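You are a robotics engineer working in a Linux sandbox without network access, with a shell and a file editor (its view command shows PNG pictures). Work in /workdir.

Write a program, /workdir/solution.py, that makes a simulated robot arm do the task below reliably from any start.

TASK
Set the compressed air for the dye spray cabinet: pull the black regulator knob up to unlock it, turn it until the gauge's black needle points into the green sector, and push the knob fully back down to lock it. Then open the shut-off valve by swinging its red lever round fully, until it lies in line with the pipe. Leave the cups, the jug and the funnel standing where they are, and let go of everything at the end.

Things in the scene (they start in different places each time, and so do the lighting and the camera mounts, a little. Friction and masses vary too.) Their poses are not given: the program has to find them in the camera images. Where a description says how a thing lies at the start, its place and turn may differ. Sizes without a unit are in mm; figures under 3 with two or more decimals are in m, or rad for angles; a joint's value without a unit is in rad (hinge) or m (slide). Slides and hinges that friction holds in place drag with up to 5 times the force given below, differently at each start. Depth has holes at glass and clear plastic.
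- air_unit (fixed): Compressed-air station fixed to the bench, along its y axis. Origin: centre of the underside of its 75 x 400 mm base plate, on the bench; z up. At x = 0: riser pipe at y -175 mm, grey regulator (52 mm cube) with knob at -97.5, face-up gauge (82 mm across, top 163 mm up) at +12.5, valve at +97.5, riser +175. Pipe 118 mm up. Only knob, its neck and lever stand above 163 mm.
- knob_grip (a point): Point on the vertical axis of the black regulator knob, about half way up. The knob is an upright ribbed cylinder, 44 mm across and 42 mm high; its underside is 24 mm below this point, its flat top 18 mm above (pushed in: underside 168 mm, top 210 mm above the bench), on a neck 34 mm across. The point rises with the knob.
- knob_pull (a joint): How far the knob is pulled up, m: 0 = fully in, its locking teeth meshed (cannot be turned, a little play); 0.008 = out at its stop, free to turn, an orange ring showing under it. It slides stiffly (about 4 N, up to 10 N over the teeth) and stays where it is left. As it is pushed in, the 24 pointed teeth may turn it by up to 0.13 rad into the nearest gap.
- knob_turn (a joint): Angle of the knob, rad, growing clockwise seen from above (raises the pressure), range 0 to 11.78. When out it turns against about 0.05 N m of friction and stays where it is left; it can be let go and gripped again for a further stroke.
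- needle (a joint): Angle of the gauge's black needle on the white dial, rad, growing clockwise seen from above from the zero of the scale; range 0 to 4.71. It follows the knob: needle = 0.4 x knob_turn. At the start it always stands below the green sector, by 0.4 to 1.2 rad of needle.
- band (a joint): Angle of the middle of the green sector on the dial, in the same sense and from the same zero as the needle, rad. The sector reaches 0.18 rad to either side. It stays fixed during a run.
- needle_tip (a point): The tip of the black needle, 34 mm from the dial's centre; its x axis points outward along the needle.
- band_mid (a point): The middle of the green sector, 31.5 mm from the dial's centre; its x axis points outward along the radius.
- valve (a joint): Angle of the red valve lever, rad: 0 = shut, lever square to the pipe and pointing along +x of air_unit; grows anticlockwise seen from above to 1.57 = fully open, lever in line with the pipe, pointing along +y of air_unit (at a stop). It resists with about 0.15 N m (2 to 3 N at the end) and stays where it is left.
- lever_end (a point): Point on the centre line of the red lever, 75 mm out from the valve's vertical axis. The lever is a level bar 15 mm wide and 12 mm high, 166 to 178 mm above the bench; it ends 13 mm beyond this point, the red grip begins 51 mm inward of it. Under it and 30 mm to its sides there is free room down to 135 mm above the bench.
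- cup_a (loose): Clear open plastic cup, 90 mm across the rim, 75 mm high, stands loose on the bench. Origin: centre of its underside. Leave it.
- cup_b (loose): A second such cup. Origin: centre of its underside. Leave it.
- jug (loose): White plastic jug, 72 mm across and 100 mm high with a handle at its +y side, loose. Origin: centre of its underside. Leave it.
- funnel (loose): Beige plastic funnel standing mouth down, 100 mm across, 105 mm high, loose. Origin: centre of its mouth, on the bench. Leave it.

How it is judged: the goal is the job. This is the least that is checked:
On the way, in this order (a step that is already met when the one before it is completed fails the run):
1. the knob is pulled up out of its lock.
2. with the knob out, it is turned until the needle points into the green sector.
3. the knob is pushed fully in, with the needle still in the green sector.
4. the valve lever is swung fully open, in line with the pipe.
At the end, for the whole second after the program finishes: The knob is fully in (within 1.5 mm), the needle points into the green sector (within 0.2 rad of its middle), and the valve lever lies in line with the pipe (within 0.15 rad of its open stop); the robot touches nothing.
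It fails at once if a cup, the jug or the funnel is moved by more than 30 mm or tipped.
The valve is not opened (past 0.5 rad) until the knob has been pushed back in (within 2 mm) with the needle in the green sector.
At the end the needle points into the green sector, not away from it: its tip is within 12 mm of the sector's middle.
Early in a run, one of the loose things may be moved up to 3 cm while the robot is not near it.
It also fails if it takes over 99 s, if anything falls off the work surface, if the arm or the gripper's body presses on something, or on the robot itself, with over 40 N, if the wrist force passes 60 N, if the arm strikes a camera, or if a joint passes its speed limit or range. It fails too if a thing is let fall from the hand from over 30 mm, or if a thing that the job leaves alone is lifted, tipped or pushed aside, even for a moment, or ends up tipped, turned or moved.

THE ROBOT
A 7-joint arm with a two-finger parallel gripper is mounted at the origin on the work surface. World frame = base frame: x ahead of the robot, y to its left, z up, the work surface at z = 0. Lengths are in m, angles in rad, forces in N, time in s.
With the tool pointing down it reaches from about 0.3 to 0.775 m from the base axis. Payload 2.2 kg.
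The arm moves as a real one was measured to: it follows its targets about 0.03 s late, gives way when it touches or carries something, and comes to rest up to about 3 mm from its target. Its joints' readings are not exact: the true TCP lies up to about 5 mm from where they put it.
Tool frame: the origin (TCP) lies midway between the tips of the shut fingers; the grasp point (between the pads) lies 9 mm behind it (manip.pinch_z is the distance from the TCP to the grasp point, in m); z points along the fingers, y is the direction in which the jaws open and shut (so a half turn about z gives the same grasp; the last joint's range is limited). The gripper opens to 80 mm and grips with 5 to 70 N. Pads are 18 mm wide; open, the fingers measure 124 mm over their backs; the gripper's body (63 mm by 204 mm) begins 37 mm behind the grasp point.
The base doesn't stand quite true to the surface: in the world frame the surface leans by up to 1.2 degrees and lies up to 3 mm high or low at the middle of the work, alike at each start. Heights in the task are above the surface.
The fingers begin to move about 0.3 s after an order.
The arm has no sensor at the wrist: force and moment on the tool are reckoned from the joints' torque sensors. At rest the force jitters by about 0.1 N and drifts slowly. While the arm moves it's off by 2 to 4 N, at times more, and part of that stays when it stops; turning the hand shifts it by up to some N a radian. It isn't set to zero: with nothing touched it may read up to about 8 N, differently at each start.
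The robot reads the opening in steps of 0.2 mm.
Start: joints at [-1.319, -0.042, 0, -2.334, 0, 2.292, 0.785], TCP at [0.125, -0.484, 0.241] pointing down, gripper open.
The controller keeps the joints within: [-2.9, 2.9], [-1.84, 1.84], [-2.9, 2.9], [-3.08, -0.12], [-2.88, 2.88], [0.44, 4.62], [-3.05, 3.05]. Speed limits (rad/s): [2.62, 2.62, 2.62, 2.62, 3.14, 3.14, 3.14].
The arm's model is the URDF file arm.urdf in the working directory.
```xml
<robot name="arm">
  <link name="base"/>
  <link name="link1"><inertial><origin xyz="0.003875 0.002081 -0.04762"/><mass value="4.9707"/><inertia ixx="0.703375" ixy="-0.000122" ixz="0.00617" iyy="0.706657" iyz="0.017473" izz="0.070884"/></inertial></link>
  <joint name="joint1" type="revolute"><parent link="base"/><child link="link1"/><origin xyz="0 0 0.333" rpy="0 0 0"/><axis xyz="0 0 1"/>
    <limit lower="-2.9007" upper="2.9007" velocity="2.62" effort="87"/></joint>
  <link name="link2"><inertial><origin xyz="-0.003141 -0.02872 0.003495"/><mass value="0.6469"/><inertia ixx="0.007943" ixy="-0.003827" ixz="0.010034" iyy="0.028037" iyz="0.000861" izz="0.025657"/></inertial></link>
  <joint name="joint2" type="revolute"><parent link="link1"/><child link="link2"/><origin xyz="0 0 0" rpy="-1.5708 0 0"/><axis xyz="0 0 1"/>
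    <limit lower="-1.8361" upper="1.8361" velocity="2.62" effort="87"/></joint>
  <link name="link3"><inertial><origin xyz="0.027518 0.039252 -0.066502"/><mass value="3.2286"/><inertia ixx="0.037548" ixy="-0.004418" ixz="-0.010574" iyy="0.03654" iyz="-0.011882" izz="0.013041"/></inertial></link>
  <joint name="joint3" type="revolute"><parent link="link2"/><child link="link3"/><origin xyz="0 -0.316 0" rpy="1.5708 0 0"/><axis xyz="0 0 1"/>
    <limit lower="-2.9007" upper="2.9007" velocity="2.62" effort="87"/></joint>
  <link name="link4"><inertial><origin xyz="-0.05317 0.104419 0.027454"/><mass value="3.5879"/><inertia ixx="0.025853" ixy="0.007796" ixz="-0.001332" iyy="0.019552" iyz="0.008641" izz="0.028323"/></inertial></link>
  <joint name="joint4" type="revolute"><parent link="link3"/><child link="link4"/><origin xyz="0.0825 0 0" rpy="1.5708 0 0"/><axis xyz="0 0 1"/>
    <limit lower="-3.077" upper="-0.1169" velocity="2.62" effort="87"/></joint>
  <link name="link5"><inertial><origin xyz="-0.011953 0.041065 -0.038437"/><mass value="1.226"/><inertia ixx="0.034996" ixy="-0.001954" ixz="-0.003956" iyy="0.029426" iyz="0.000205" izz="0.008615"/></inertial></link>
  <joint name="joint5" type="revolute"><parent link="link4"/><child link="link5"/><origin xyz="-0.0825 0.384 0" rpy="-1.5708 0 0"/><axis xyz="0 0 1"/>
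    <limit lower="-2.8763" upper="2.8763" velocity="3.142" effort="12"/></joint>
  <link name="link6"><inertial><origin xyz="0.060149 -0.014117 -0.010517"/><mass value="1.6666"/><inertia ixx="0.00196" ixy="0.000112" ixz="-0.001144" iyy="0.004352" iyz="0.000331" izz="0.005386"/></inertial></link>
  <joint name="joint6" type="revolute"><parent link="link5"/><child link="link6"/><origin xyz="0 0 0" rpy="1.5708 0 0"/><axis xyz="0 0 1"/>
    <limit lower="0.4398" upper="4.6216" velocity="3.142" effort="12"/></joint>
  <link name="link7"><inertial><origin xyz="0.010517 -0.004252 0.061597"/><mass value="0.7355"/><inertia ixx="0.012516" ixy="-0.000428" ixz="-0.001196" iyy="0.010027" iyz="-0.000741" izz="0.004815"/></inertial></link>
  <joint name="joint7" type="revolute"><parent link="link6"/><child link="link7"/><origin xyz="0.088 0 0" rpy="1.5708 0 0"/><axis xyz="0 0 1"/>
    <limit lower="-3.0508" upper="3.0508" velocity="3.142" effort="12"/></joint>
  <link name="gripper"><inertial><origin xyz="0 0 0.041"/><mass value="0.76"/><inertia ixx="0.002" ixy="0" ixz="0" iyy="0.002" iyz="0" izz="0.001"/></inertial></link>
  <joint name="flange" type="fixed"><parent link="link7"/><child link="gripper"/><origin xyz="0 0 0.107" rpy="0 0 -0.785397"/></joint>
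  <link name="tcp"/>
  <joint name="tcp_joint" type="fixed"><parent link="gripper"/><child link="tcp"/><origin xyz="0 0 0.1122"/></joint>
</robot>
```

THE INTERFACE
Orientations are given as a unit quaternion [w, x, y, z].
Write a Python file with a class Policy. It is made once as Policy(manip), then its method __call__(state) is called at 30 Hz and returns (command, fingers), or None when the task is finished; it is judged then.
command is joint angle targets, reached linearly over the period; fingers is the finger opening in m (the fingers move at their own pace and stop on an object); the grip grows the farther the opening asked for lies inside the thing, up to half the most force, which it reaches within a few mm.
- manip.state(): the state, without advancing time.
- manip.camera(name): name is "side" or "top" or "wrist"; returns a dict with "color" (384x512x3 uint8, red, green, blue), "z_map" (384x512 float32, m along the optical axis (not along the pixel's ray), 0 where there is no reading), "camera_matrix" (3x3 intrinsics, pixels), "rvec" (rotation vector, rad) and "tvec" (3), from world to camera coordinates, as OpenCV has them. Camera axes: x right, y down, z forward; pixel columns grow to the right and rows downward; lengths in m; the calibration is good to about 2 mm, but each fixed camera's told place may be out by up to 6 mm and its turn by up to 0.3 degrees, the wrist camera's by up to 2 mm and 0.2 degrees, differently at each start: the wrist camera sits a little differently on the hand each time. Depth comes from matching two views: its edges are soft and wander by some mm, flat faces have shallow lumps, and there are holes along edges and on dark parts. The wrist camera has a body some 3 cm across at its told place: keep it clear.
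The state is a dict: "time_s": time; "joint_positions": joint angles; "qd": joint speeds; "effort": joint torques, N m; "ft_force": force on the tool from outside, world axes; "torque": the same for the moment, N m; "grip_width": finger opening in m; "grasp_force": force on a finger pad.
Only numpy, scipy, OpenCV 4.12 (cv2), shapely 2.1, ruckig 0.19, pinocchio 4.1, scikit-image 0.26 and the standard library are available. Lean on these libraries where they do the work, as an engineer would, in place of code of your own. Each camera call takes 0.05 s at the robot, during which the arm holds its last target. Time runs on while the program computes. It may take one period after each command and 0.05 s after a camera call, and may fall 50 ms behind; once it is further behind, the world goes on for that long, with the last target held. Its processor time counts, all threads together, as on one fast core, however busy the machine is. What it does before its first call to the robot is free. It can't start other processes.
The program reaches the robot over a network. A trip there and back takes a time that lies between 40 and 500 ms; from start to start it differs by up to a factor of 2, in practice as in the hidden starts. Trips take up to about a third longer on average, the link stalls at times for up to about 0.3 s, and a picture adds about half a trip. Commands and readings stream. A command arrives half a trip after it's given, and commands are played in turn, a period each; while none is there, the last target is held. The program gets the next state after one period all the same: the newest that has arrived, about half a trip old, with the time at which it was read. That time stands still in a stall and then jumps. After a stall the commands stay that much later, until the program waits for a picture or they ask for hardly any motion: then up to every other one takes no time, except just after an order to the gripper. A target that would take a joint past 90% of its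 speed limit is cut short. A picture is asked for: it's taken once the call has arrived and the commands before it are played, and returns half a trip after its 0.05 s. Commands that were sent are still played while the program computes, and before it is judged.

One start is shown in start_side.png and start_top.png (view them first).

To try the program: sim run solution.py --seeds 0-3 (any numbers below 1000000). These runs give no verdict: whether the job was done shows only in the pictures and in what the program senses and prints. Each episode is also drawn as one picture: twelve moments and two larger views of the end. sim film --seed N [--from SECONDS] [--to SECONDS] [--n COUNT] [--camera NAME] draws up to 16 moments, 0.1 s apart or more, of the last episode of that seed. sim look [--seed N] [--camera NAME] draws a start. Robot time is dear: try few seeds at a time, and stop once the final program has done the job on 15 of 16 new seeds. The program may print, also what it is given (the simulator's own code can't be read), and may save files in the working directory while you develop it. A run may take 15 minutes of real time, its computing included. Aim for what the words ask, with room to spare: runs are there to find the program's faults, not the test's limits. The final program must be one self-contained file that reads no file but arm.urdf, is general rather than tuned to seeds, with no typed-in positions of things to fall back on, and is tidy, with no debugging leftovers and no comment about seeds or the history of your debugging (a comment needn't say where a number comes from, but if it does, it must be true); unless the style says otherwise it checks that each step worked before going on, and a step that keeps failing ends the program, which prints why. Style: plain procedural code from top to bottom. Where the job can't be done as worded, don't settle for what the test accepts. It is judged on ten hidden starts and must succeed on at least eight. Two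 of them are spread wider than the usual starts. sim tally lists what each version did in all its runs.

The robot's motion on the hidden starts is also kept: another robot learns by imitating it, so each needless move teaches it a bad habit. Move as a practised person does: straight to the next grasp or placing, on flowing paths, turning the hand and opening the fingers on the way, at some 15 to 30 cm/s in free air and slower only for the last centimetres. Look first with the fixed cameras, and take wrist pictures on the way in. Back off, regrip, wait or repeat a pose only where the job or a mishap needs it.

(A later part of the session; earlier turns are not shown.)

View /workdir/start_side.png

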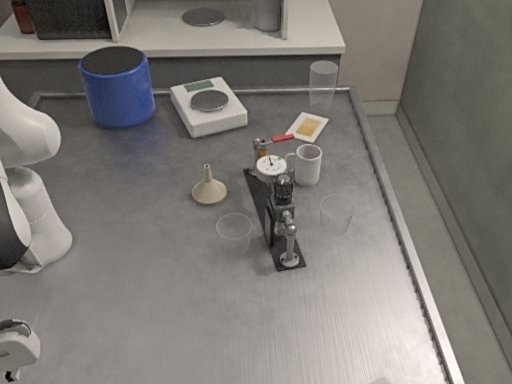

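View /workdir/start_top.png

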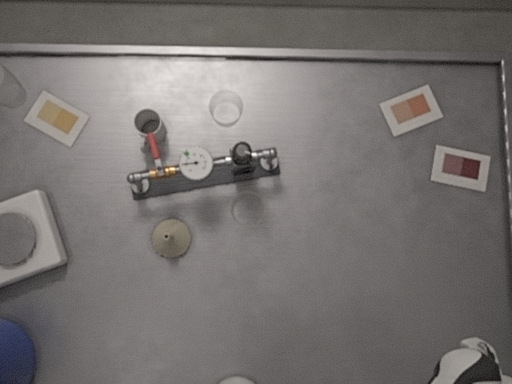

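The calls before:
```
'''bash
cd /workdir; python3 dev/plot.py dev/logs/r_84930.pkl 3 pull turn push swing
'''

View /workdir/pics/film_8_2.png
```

```text
159  5.78 pull  cz 182.0 az 181.5 dxy [-0.2 -0.4] yaw 2.530 2.528 F [-1.8 -1.8  0.1] Mz 0.05 f 32 w 43.5 g 35
162  5.87 pull  cz 182.4 az 181.5 dxy [-0.2 -0.4] yaw 2.530 2.528 F [-2.0 -1.8  0.3] Mz 0.05 f 32 w 43.5 g 35
165  5.97 pull  cz 183.6 az 181.5 dxy [-0.2 -0.4] yaw 2.530 2.528 F [-1.9 -1.9  0.2] Mz 0.06 f 32 w 43.5 g 35
168  6.07 pull  cz 184.7 az 181.5 dxy [-0.2 -0.4] yaw 2.530 2.528 F [-2.2 -1.8  0.2] Mz 0.05 f 32 w 43.5 g 35
171  6.17 pull  cz 185.9 az 181.5 dxy [-0.2 -0.4] yaw 2.530 2.528 F [-1.6 -1.6 -1.3] Mz 0.05 f 32 w 43.5 g 35
174  6.28 pull  cz 187.1 az 181.6 dxy [-0.2 -0.4] yaw 2.530 2.528 F [-1.0 -2.0 -3.8] Mz 0.04 f 32 w 43.5 g 35
177  6.38 pull  cz 188.2 az 181.7 dxy [-0.2 -0.4] yaw 2.530 2.528 F [-0.5 -1.8 -6.0] Mz 0.05 f 32 w 43.5 g 35
180  6.47 pull  cz 189.4 az 181.7 dxy [-0.2 -0.4] yaw 2.530 2.528 F [ 0.1 -1.7 -7.9] Mz 0.05 f 32 w 43.5 g 35
183  6.57 pull  cz 190.6 az 181.8 dxy [-0.2 -0.4] yaw 2.530 2.528 F [  1.0  -1.7 -10.1] Mz 0.06 f 32 w 43.5 g 35
186  6.67 pull  cz 191.8 az 181.8 dxy [-0.2 -0.4] yaw 2.530 2.528 F [  1.9  -1.8 -12.9] Mz 0.05 f 32 w 43.5 g 35
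189  6.77 pull  cz 192.9 az 182.1 dxy [-0.1 -0.4] yaw 2.530 2.528 F [  1.9  -1.5 -13.2] Mz 0.04 f 32 w 43.5 g 35
192  6.88 pull  cz 194.1 az 183.5 dxy [-0.2 -0.4] yaw 2.530 2.528 F [  1.1  -1.6 -12.9] Mz 0.09 f 32 w 43.5 g 35
195  6.97 pull  cz 195.3 az 185.2 dxy [-0.2 -0.4] yaw 2.530 2.528 F [  0.9  -1.6 -12.8] Mz 0.10 f 32 w 43.5 g 35
198  7.08 pull  cz 196.0 az 186.5 dxy [-0.2 -0.4] yaw 2.530 2.528 F [  0.9  -2.4 -12.3] Mz 0.11 f 32 w 43.5 g 35
201  7.17 pull  cz 196.0 az 187.4 dxy [-0.2 -0.4] yaw 2.530 2.528 F [  1.1  -2.6 -12.5] Mz 0.11 f 32 w 43.5 g 35
204  7.28 pull  cz 196.0 az 188.4 dxy [-0.2 -0.4] yaw 2.530 2.528 F [  1.3  -2.5 -12.4] Mz 0.11 f 32 w 43.5 g 35
207  7.32 pull  cz 196.0 az 188.6 dxy [-0.2 -0.4] yaw 2.530 2.528 F [  1.1  -2.5 -12.5] Mz 0.11 f 32 w 43.5 g 35
210  7.46 pull  cz 196.0 az 188.7 dxy [-0.2 -0.4] yaw 2.530 2.528 F [  1.1  -2.7 -12.2] Mz 0.11 f 32 w 43.5 g 35
213  7.57 pull  cz 196.0 az 188.7 dxy [-0.2 -0.4] yaw 2.530 2.528 F [  1.2  -2.6 -12.4] Mz 0.10 f 32 w 43.5 g 35
216  7.67 turn  cz 196.0 az 188.7 dxy [-0.2 -0.4] yaw 2.530 2.528 F [  1.2  -2.6 -12.2] Mz 0.11 f 32 w 43.5 g 35
219  7.78 turn  cz 196.0 az 188.7 dxy [-0.2 -0.4] yaw 2.522 2.528 F [  1.3  -2.9 -12.3] Mz 0.12 f 32 w 43.5 g 35
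222  7.87 turn  cz 196.0 az 188.7 dxy [-0.2 -0.4] yaw 2.488 2.528 F [  1.3  -2.8 -12.2] Mz 0.12 f 32 w 43.5 g 35
225  7.97 turn  cz 195.9 az 188.7 dxy [-0.2 -0.4] yaw 2.418 2.522 F [  1.4  -2.4 -12.5] Mz 0.18 f 32 w 43.5 g 35
228  8.07 turn  cz 195.7 az 188.7 dxy [-0.2 -0.4] yaw 2.314 2.487 F [  1.0  -3.2 -11.9] Mz 0.19 f 32 w 43.5 g 35
231  8.17 turn  cz 195.5 az 188.7 dxy [-0.2 -0.5] yaw 2.183 2.428 F [  1.2  -3.5 -12.9] Mz 0.21 f 32 w 43.5 g 35
234  8.27 turn  cz 195.3 az 188.7 dxy [-0.2 -0.5] yaw 2.043 2.327 F [  2.3  -3.0 -12.3] Mz 0.17 f 32 w 43.5 g 35
237  8.37 turn  cz 195.1 az 188.7 dxy [-0.2 -0.5] yaw 1.903 2.197 F [  1.5  -2.9 -11.7] Mz 0.17 f 32 w 43.5 g 35
240  8.47 turn  cz 194.9 az 188.7 dxy [-0.2 -0.5] yaw 1.763 2.057 F [  0.6  -2.6 -12.2] Mz 0.18 f 32 w 43.5 g 35
243  8.57 turn  cz 194.7 az 188.7 dxy [-0.2 -0.6] yaw 1.623 1.917 F [  1.5  -1.3 -12.8] Mz 0.13 f 32 w 43.5 g 35
246  8.67 turn  cz 194.5 az 188.7 dxy [-0.3 -0.6] yaw 1.483 1.777 F [  1.2  -1.2 -11.7] Mz 0.13 f 32 w 43.5 g 35
249  8.77 turn  cz 194.3 az 188.7 dxy [-0.3 -0.6] yaw 1.343 1.637 F [  0.7  -0.9 -11.0] Mz 0.14 f 32 w 43.5 g 35
252  8.87 turn  cz 194.1 az 188.7 dxy [-0.3 -0.6] yaw 1.203 1.497 F [  0.3  -1.1 -11.2] Mz 0.15 f 32 w 43.5 g 35
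255  8.97 turn  cz 193.9 az 188.7 dxy [-0.3 -0.6] yaw 1.063 1.357 F [  1.2  -0.8 -10.3] Mz 0.12 f 32 w 43.5 g 35
258  9.07 turn  cz 193.7 az 188.7 dxy [-0.3 -0.6] yaw 0.923 1.217 F [  0.6  -0.3 -10.0] Mz 0.12 f 32 w 43.5 g 35
261  9.17 turn  cz 193.5 az 188.7 dxy [-0.4 -0.6] yaw 0.783 1.077 F [-0.4 -1.1 -9.0] Mz 0.13 f 32 w 43.5 g 35
264  9.28 turn  cz 193.3 az 188.7 dxy [-0.4 -0.6] yaw 0.652 0.925 F [-0.8 -1.5 -8.5] Mz 0.12 f 32 w 43.5 g 35
267  9.38 turn  cz 193.2 az 188.6 dxy [-0.4 -0.6] yaw 0.548 0.785 F [-0.8 -0.4 -9.3] Mz 0.12 f 32 w 43.5 g 35
270  9.47 turn  cz 193.1 az 188.6 dxy [-0.4 -0.6] yaw 0.479 0.653 F [-0.2 -0.4 -8.0] Mz 0.08 f 32 w 43.5 g 35
273  9.57 turn  cz 193.0 az 188.6 dxy [-0.4 -0.5] yaw 0.444 0.549 F [ 0.8 -0.1 -7.6] Mz 0.04 f 32 w 43.5 g 35
276  9.67 turn  cz 193.0 az 188.6 dxy [-0.5 -0.5] yaw 0.436 0.484 F [ 0.8  0.0 -7.4] Mz 0.05 f 32 w 43.5 g 35
279  9.77 turn  cz 193.0 az 188.6 dxy [-0.5 -0.5] yaw 0.436 0.446 F [ 0.8 -0.4 -6.7] Mz 0.04 f 32 w 43.5 g 35
282  9.87 turn  cz 193.0 az 188.6 dxy [-0.4 -0.5] yaw 0.436 0.436 F [ 0.5 -0.2 -7.2] Mz 0.05 f 32 w 43.5 g 35
285  9.97 turn  cz 193.0 az 188.6 dxy [-0.4 -0.5] yaw 0.436 0.436 F [ 0.8 -0.5 -7.3] Mz 0.07 f 32 w 43.5 g 35
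288 10.07 turn  cz 193.0 az 188.6 dxy [-0.4 -0.5] yaw 0.436 0.436 F [ 0.7 -0.3 -7.2] Mz 0.05 f 32 w 43.5 g 35
291 10.18 turn  cz 193.0 az 188.6 dxy [-0.4 -0.5] yaw 0.436 0.436 F [ 0.7 -0.3 -7.1] Mz 0.06 f 32 w 43.5 g 35
294 10.27 push  cz 193.0 az 188.6 dxy [-0.4 -0.5] yaw 0.436 0.436 F [ 0.5 -0.4 -7.2] Mz 0.06 f 32 w 43.5 g 35
297 10.38 push  cz 192.2 az 188.6 dxy [-0.4 -0.5] yaw 0.436 0.436 F [ 0.7 -0.5 -7.2] Mz 0.06 f 32 w 43.5 g 35
300 10.47 push  cz 191.1 az 188.6 dxy [-0.4 -0.5] yaw 0.436 0.436 F [ 0.6 -0.3 -7.2] Mz 0.06 f 32 w 43.5 g 35
303 10.57 push  cz 189.9 az 188.6 dxy [-0.5 -0.5] yaw 0.436 0.436 F [ 0.6 -0.2 -6.6] Mz 0.06 f 32 w 43.5 g 35
306 10.67 push  cz 188.7 az 188.5 dxy [-0.5 -0.5] yaw 0.436 0.436 F [ 0.3 -0.4 -4.5] Mz 0.06 f 32 w 43.5 g 35
309 10.78 push  cz 187.5 az 188.5 dxy [-0.5 -0.5] yaw 0.436 0.436 F [-0.3 -0.2 -2.2] Mz 0.05 f 32 w 43.5 g 35
312 10.87 push  cz 186.3 az 188.4 dxy [-0.5 -0.5] yaw 0.436 0.436 F [-0.6 -0.2 -0.3] Mz 0.06 f 32 w 43.5 g 35
315 10.97 push  cz 185.1 az 188.4 dxy [-0.5 -0.5] yaw 0.436 0.436 F [-1.5  0.1  2.2] Mz 0.06 f 32 w 43.5 g 35
318 11.07 push  cz 183.9 az 188.3 dxy [-0.5 -0.5] yaw 0.436 0.436 F [-2.3  0.2  4.8] Mz 0.05 f 32 w 43.5 g 35
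321 11.18 push  cz 182.7 az 188.3 dxy [-0.5 -0.5] yaw 0.436 0.436 F [-3.3  0.3  7.6] Mz 0.05 f 32 w 43.5 g 35
324 11.28 push  cz 181.5 az 188.2 dxy [-0.5 -0.5] yaw 0.436 0.436 F [-4.2  0.5 10.1] Mz 0.05 f 32 w 43.5 g 35
327 11.37 push  cz 180.4 az 188.1 dxy [-0.5 -0.5] yaw 0.436 0.436 F [-4.7  0.6 11.9] Mz 0.05 f 32 w 43.5 g 35
330 11.47 push  cz 179.2 az 187.6 dxy [-0.5 -0.5] yaw 0.436 0.436 F [-4.7  0.6 11.7] Mz 0.05 f 32 w 43.5 g 35
333 11.57 push  cz 178.0 az 186.2 dxy [-0.5 -0.4] yaw 0.436 0.436 F [-5.2  0.4 11.6] Mz 0.06 f 32 w 43.5 g 35
336 11.68 push  cz 176.8 az 184.6 dxy [-0.5 -0.4] yaw 0.436 0.436 F [-5.3  0.1 11.6] Mz 0.06 f 32 w 43.5 g 35
339 11.77 push  cz 176.1 az 183.6 dxy [-0.5 -0.4] yaw 0.436 0.436 F [-5.4 -0.2 11.6] Mz 0.05 f 32 w 43.5 g 35
342 11.88 push  cz 176.0 az 182.5 dxy [-0.5 -0.4] yaw 0.436 0.436 F [-5.4 -0.2 11.9] Mz 0.04 f 32 w 43.5 g 35
345 11.97 push  cz 176.0 az 181.8 dxy [-0.5 -0.4] yaw 0.436 0.436 F [-5.3  0.0 12.3] Mz 0.03 f 32 w 43.5 g 35
348 12.07 push  cz 176.0 az 181.6 dxy [-0.5 -0.4] yaw 0.436 0.436 F [-5.5  0.1 12.0] Mz 0.02 f 32 w 43.5 g 35
351 12.18 push  cz 176.0 az 181.6 dxy [-0.5 -0.4] yaw 0.436 0.436 F [-5.3  0.3 12.2] Mz 0.02 f 32 w 43.5 g 35
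354 12.27 push  cz 176.0 az 181.6 dxy [-0.5 -0.4] yaw 0.436 0.436 F [-5.7  0.2 12.1] Mz 0.01 f 32 w 43.5 g 35
474 16.57 swing cz 162.4 az 161.5 dxy [-0.2  0.3] yaw 0.172 0.170 F [-0.3 -0.3 -1.4] Mz 0.05 f 3 w 14.8 g 35
477 16.68 swing cz 162.4 az 161.5 dxy [-0.1 -0.3] yaw 0.181 0.170 F [-0.9  0.6 -1.6] Mz 0.01 f 3 w 14.8 g 35
480 16.77 swing cz 162.4 az 161.5 dxy [ 0.3 -2.2] yaw 0.209 0.170 F [-0.7  0.3 -1.6] Mz 0.01 f 3 w 14.8 g 35
483 16.88 swing cz 162.4 az 161.5 dxy [ 1.1 -5.4] yaw 0.259 0.175 F [-0.8 -0.2 -1.6] Mz -0.25 f 3 w 14.8 g 35
486 16.98 swing cz 162.4 az 161.5 dxy [ 2.2 -8.5] yaw 0.330 0.199 F [ 0.0  1.3 -1.7] Mz -0.27 f 3 w 14.8 g 35
489 17.07 swing cz 162.4 az 161.5 dxy [  3.7 -11.1] yaw 0.422 0.248 F [ 1.4  1.2 -1.3] Mz -0.28 f 3 w 14.8 g 35
492 17.18 swing cz 162.4 az 161.5 dxy [  5.8 -12.9] yaw 0.527 0.317 F [ 0.7  1.5 -1.2] Mz -0.26 f 3 w 14.8 g 35
495 17.27 swing cz 162.4 az 161.4 dxy [  7.7 -13.3] yaw 0.636 0.407 F [-2.5 -0.8  1.5] Mz -0.32 f 3 w 14.8 g 35
498 17.38 swing cz 162.4 az 161.5 dxy [  8.8 -12.0] yaw 0.744 0.522 F [-4.6  0.5  1.9] Mz -0.20 f 3 w 14.8 g 35
501 17.48 swing cz 162.4 az 161.5 dxy [ 10.1 -10.9] yaw 0.852 0.630 F [-3.5 -0.8  0.8] Mz -0.25 f 3 w 14.8 g 35
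504 17.58 swing cz 162.4 az 161.5 dxy [11.2 -9.7] yaw 0.960 0.738 F [-2.5 -1.0  1.1] Mz -0.30 f 3 w 14.8 g 35
507 17.68 swing cz 162.4 az 161.4 dxy [12.7 -8.8] yaw 1.068 0.837 F [-3.2 -1.4  1.3] Mz -0.30 f 3 w 14.8 g 35
510 17.77 swing cz 162.4 az 161.5 dxy [13.6 -7.4] yaw 1.176 0.945 F [-3.2 -1.4  0.1] Mz -0.32 f 3 w 14.8 g 35
513 17.87 swing cz 162.4 az 161.4 dxy [14.9 -6.1] yaw 1.284 1.044 F [-3.3 -0.5  0.3] Mz -0.31 f 3 w 14.8 g 35
516 17.98 swing cz 162.4 az 161.4 dxy [14.4 -4.0] yaw 1.391 1.169 F [-3.8 -2.0  1.3] Mz -0.35 f 3 w 14.8 g 35
519 18.08 swing cz 162.4 az 161.4 dxy [14.1 -2.3] yaw 1.489 1.277 F [-3.1 -2.2  0.8] Mz -0.38 f 3 w 14.8 g 35
522 18.18 swing cz 162.4 az 161.4 dxy [12.9 -0.9] yaw 1.567 1.376 F [-2.0 -4.0  1.3] Mz -0.44 f 3 w 14.8 g 35
525 18.27 swing cz 162.4 az 161.4 dxy [10.0  0.2] yaw 1.624 1.476 F [-2.0 -3.1  1.5] Mz -0.37 f 3 w 14.8 g 35
528 18.38 swing cz 162.4 az 161.4 dxy [6.8 0.7] yaw 1.660 1.556 F [-1.0 -2.5  0.9] Mz -0.35 f 3 w 14.8 g 35
531 18.48 swing cz 162.4 az 161.4 dxy [3.8 0.8] yaw 1.675 1.615 F [-1.4 -2.6 -1.2] Mz -0.31 f 3 w 14.8 g 35
534 18.57 swing cz 162.4 az 161.4 dxy [2.2 0.6] yaw 1.677 1.649 F [ 1.4 -0.7 -2.1] Mz -0.75 f 3 w 14.8 g 35
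537 18.68 swing cz 162.4 az 161.4 dxy [2.2 0.6] yaw 1.677 1.662 F [ 3.3 -0.5 -2.6] Mz -0.92 f 3 w 15.0 g 36
540 18.77 swing cz 162.4 az 161.4 dxy [2.2 0.7] yaw 1.677 1.664 F [ 3.1 -0.5 -2.2] Mz -0.96 f 3 w 15.0 g 36
543 18.88 swing cz 162.4 az 161.4 dxy [2.2 0.6] yaw 1.677 1.664 F [ 3.0 -0.2 -2.2] Mz -0.96 f 3 w 15.0 g 36
546 18.98 swing cz 162.4 az 161.4 dxy [2.2 0.6] yaw 1.677 1.664 F [ 2.9 -0.3 -2.3] Mz -0.96 f 3 w 15.0 g 36
549 19.08 swing cz 162.4 az 161.4 dxy [2.2 0.6] yaw 1.677 1.664 F [ 3.0 -0.4 -2.2] Mz -0.97 f 3 w 15.0 g 36
```

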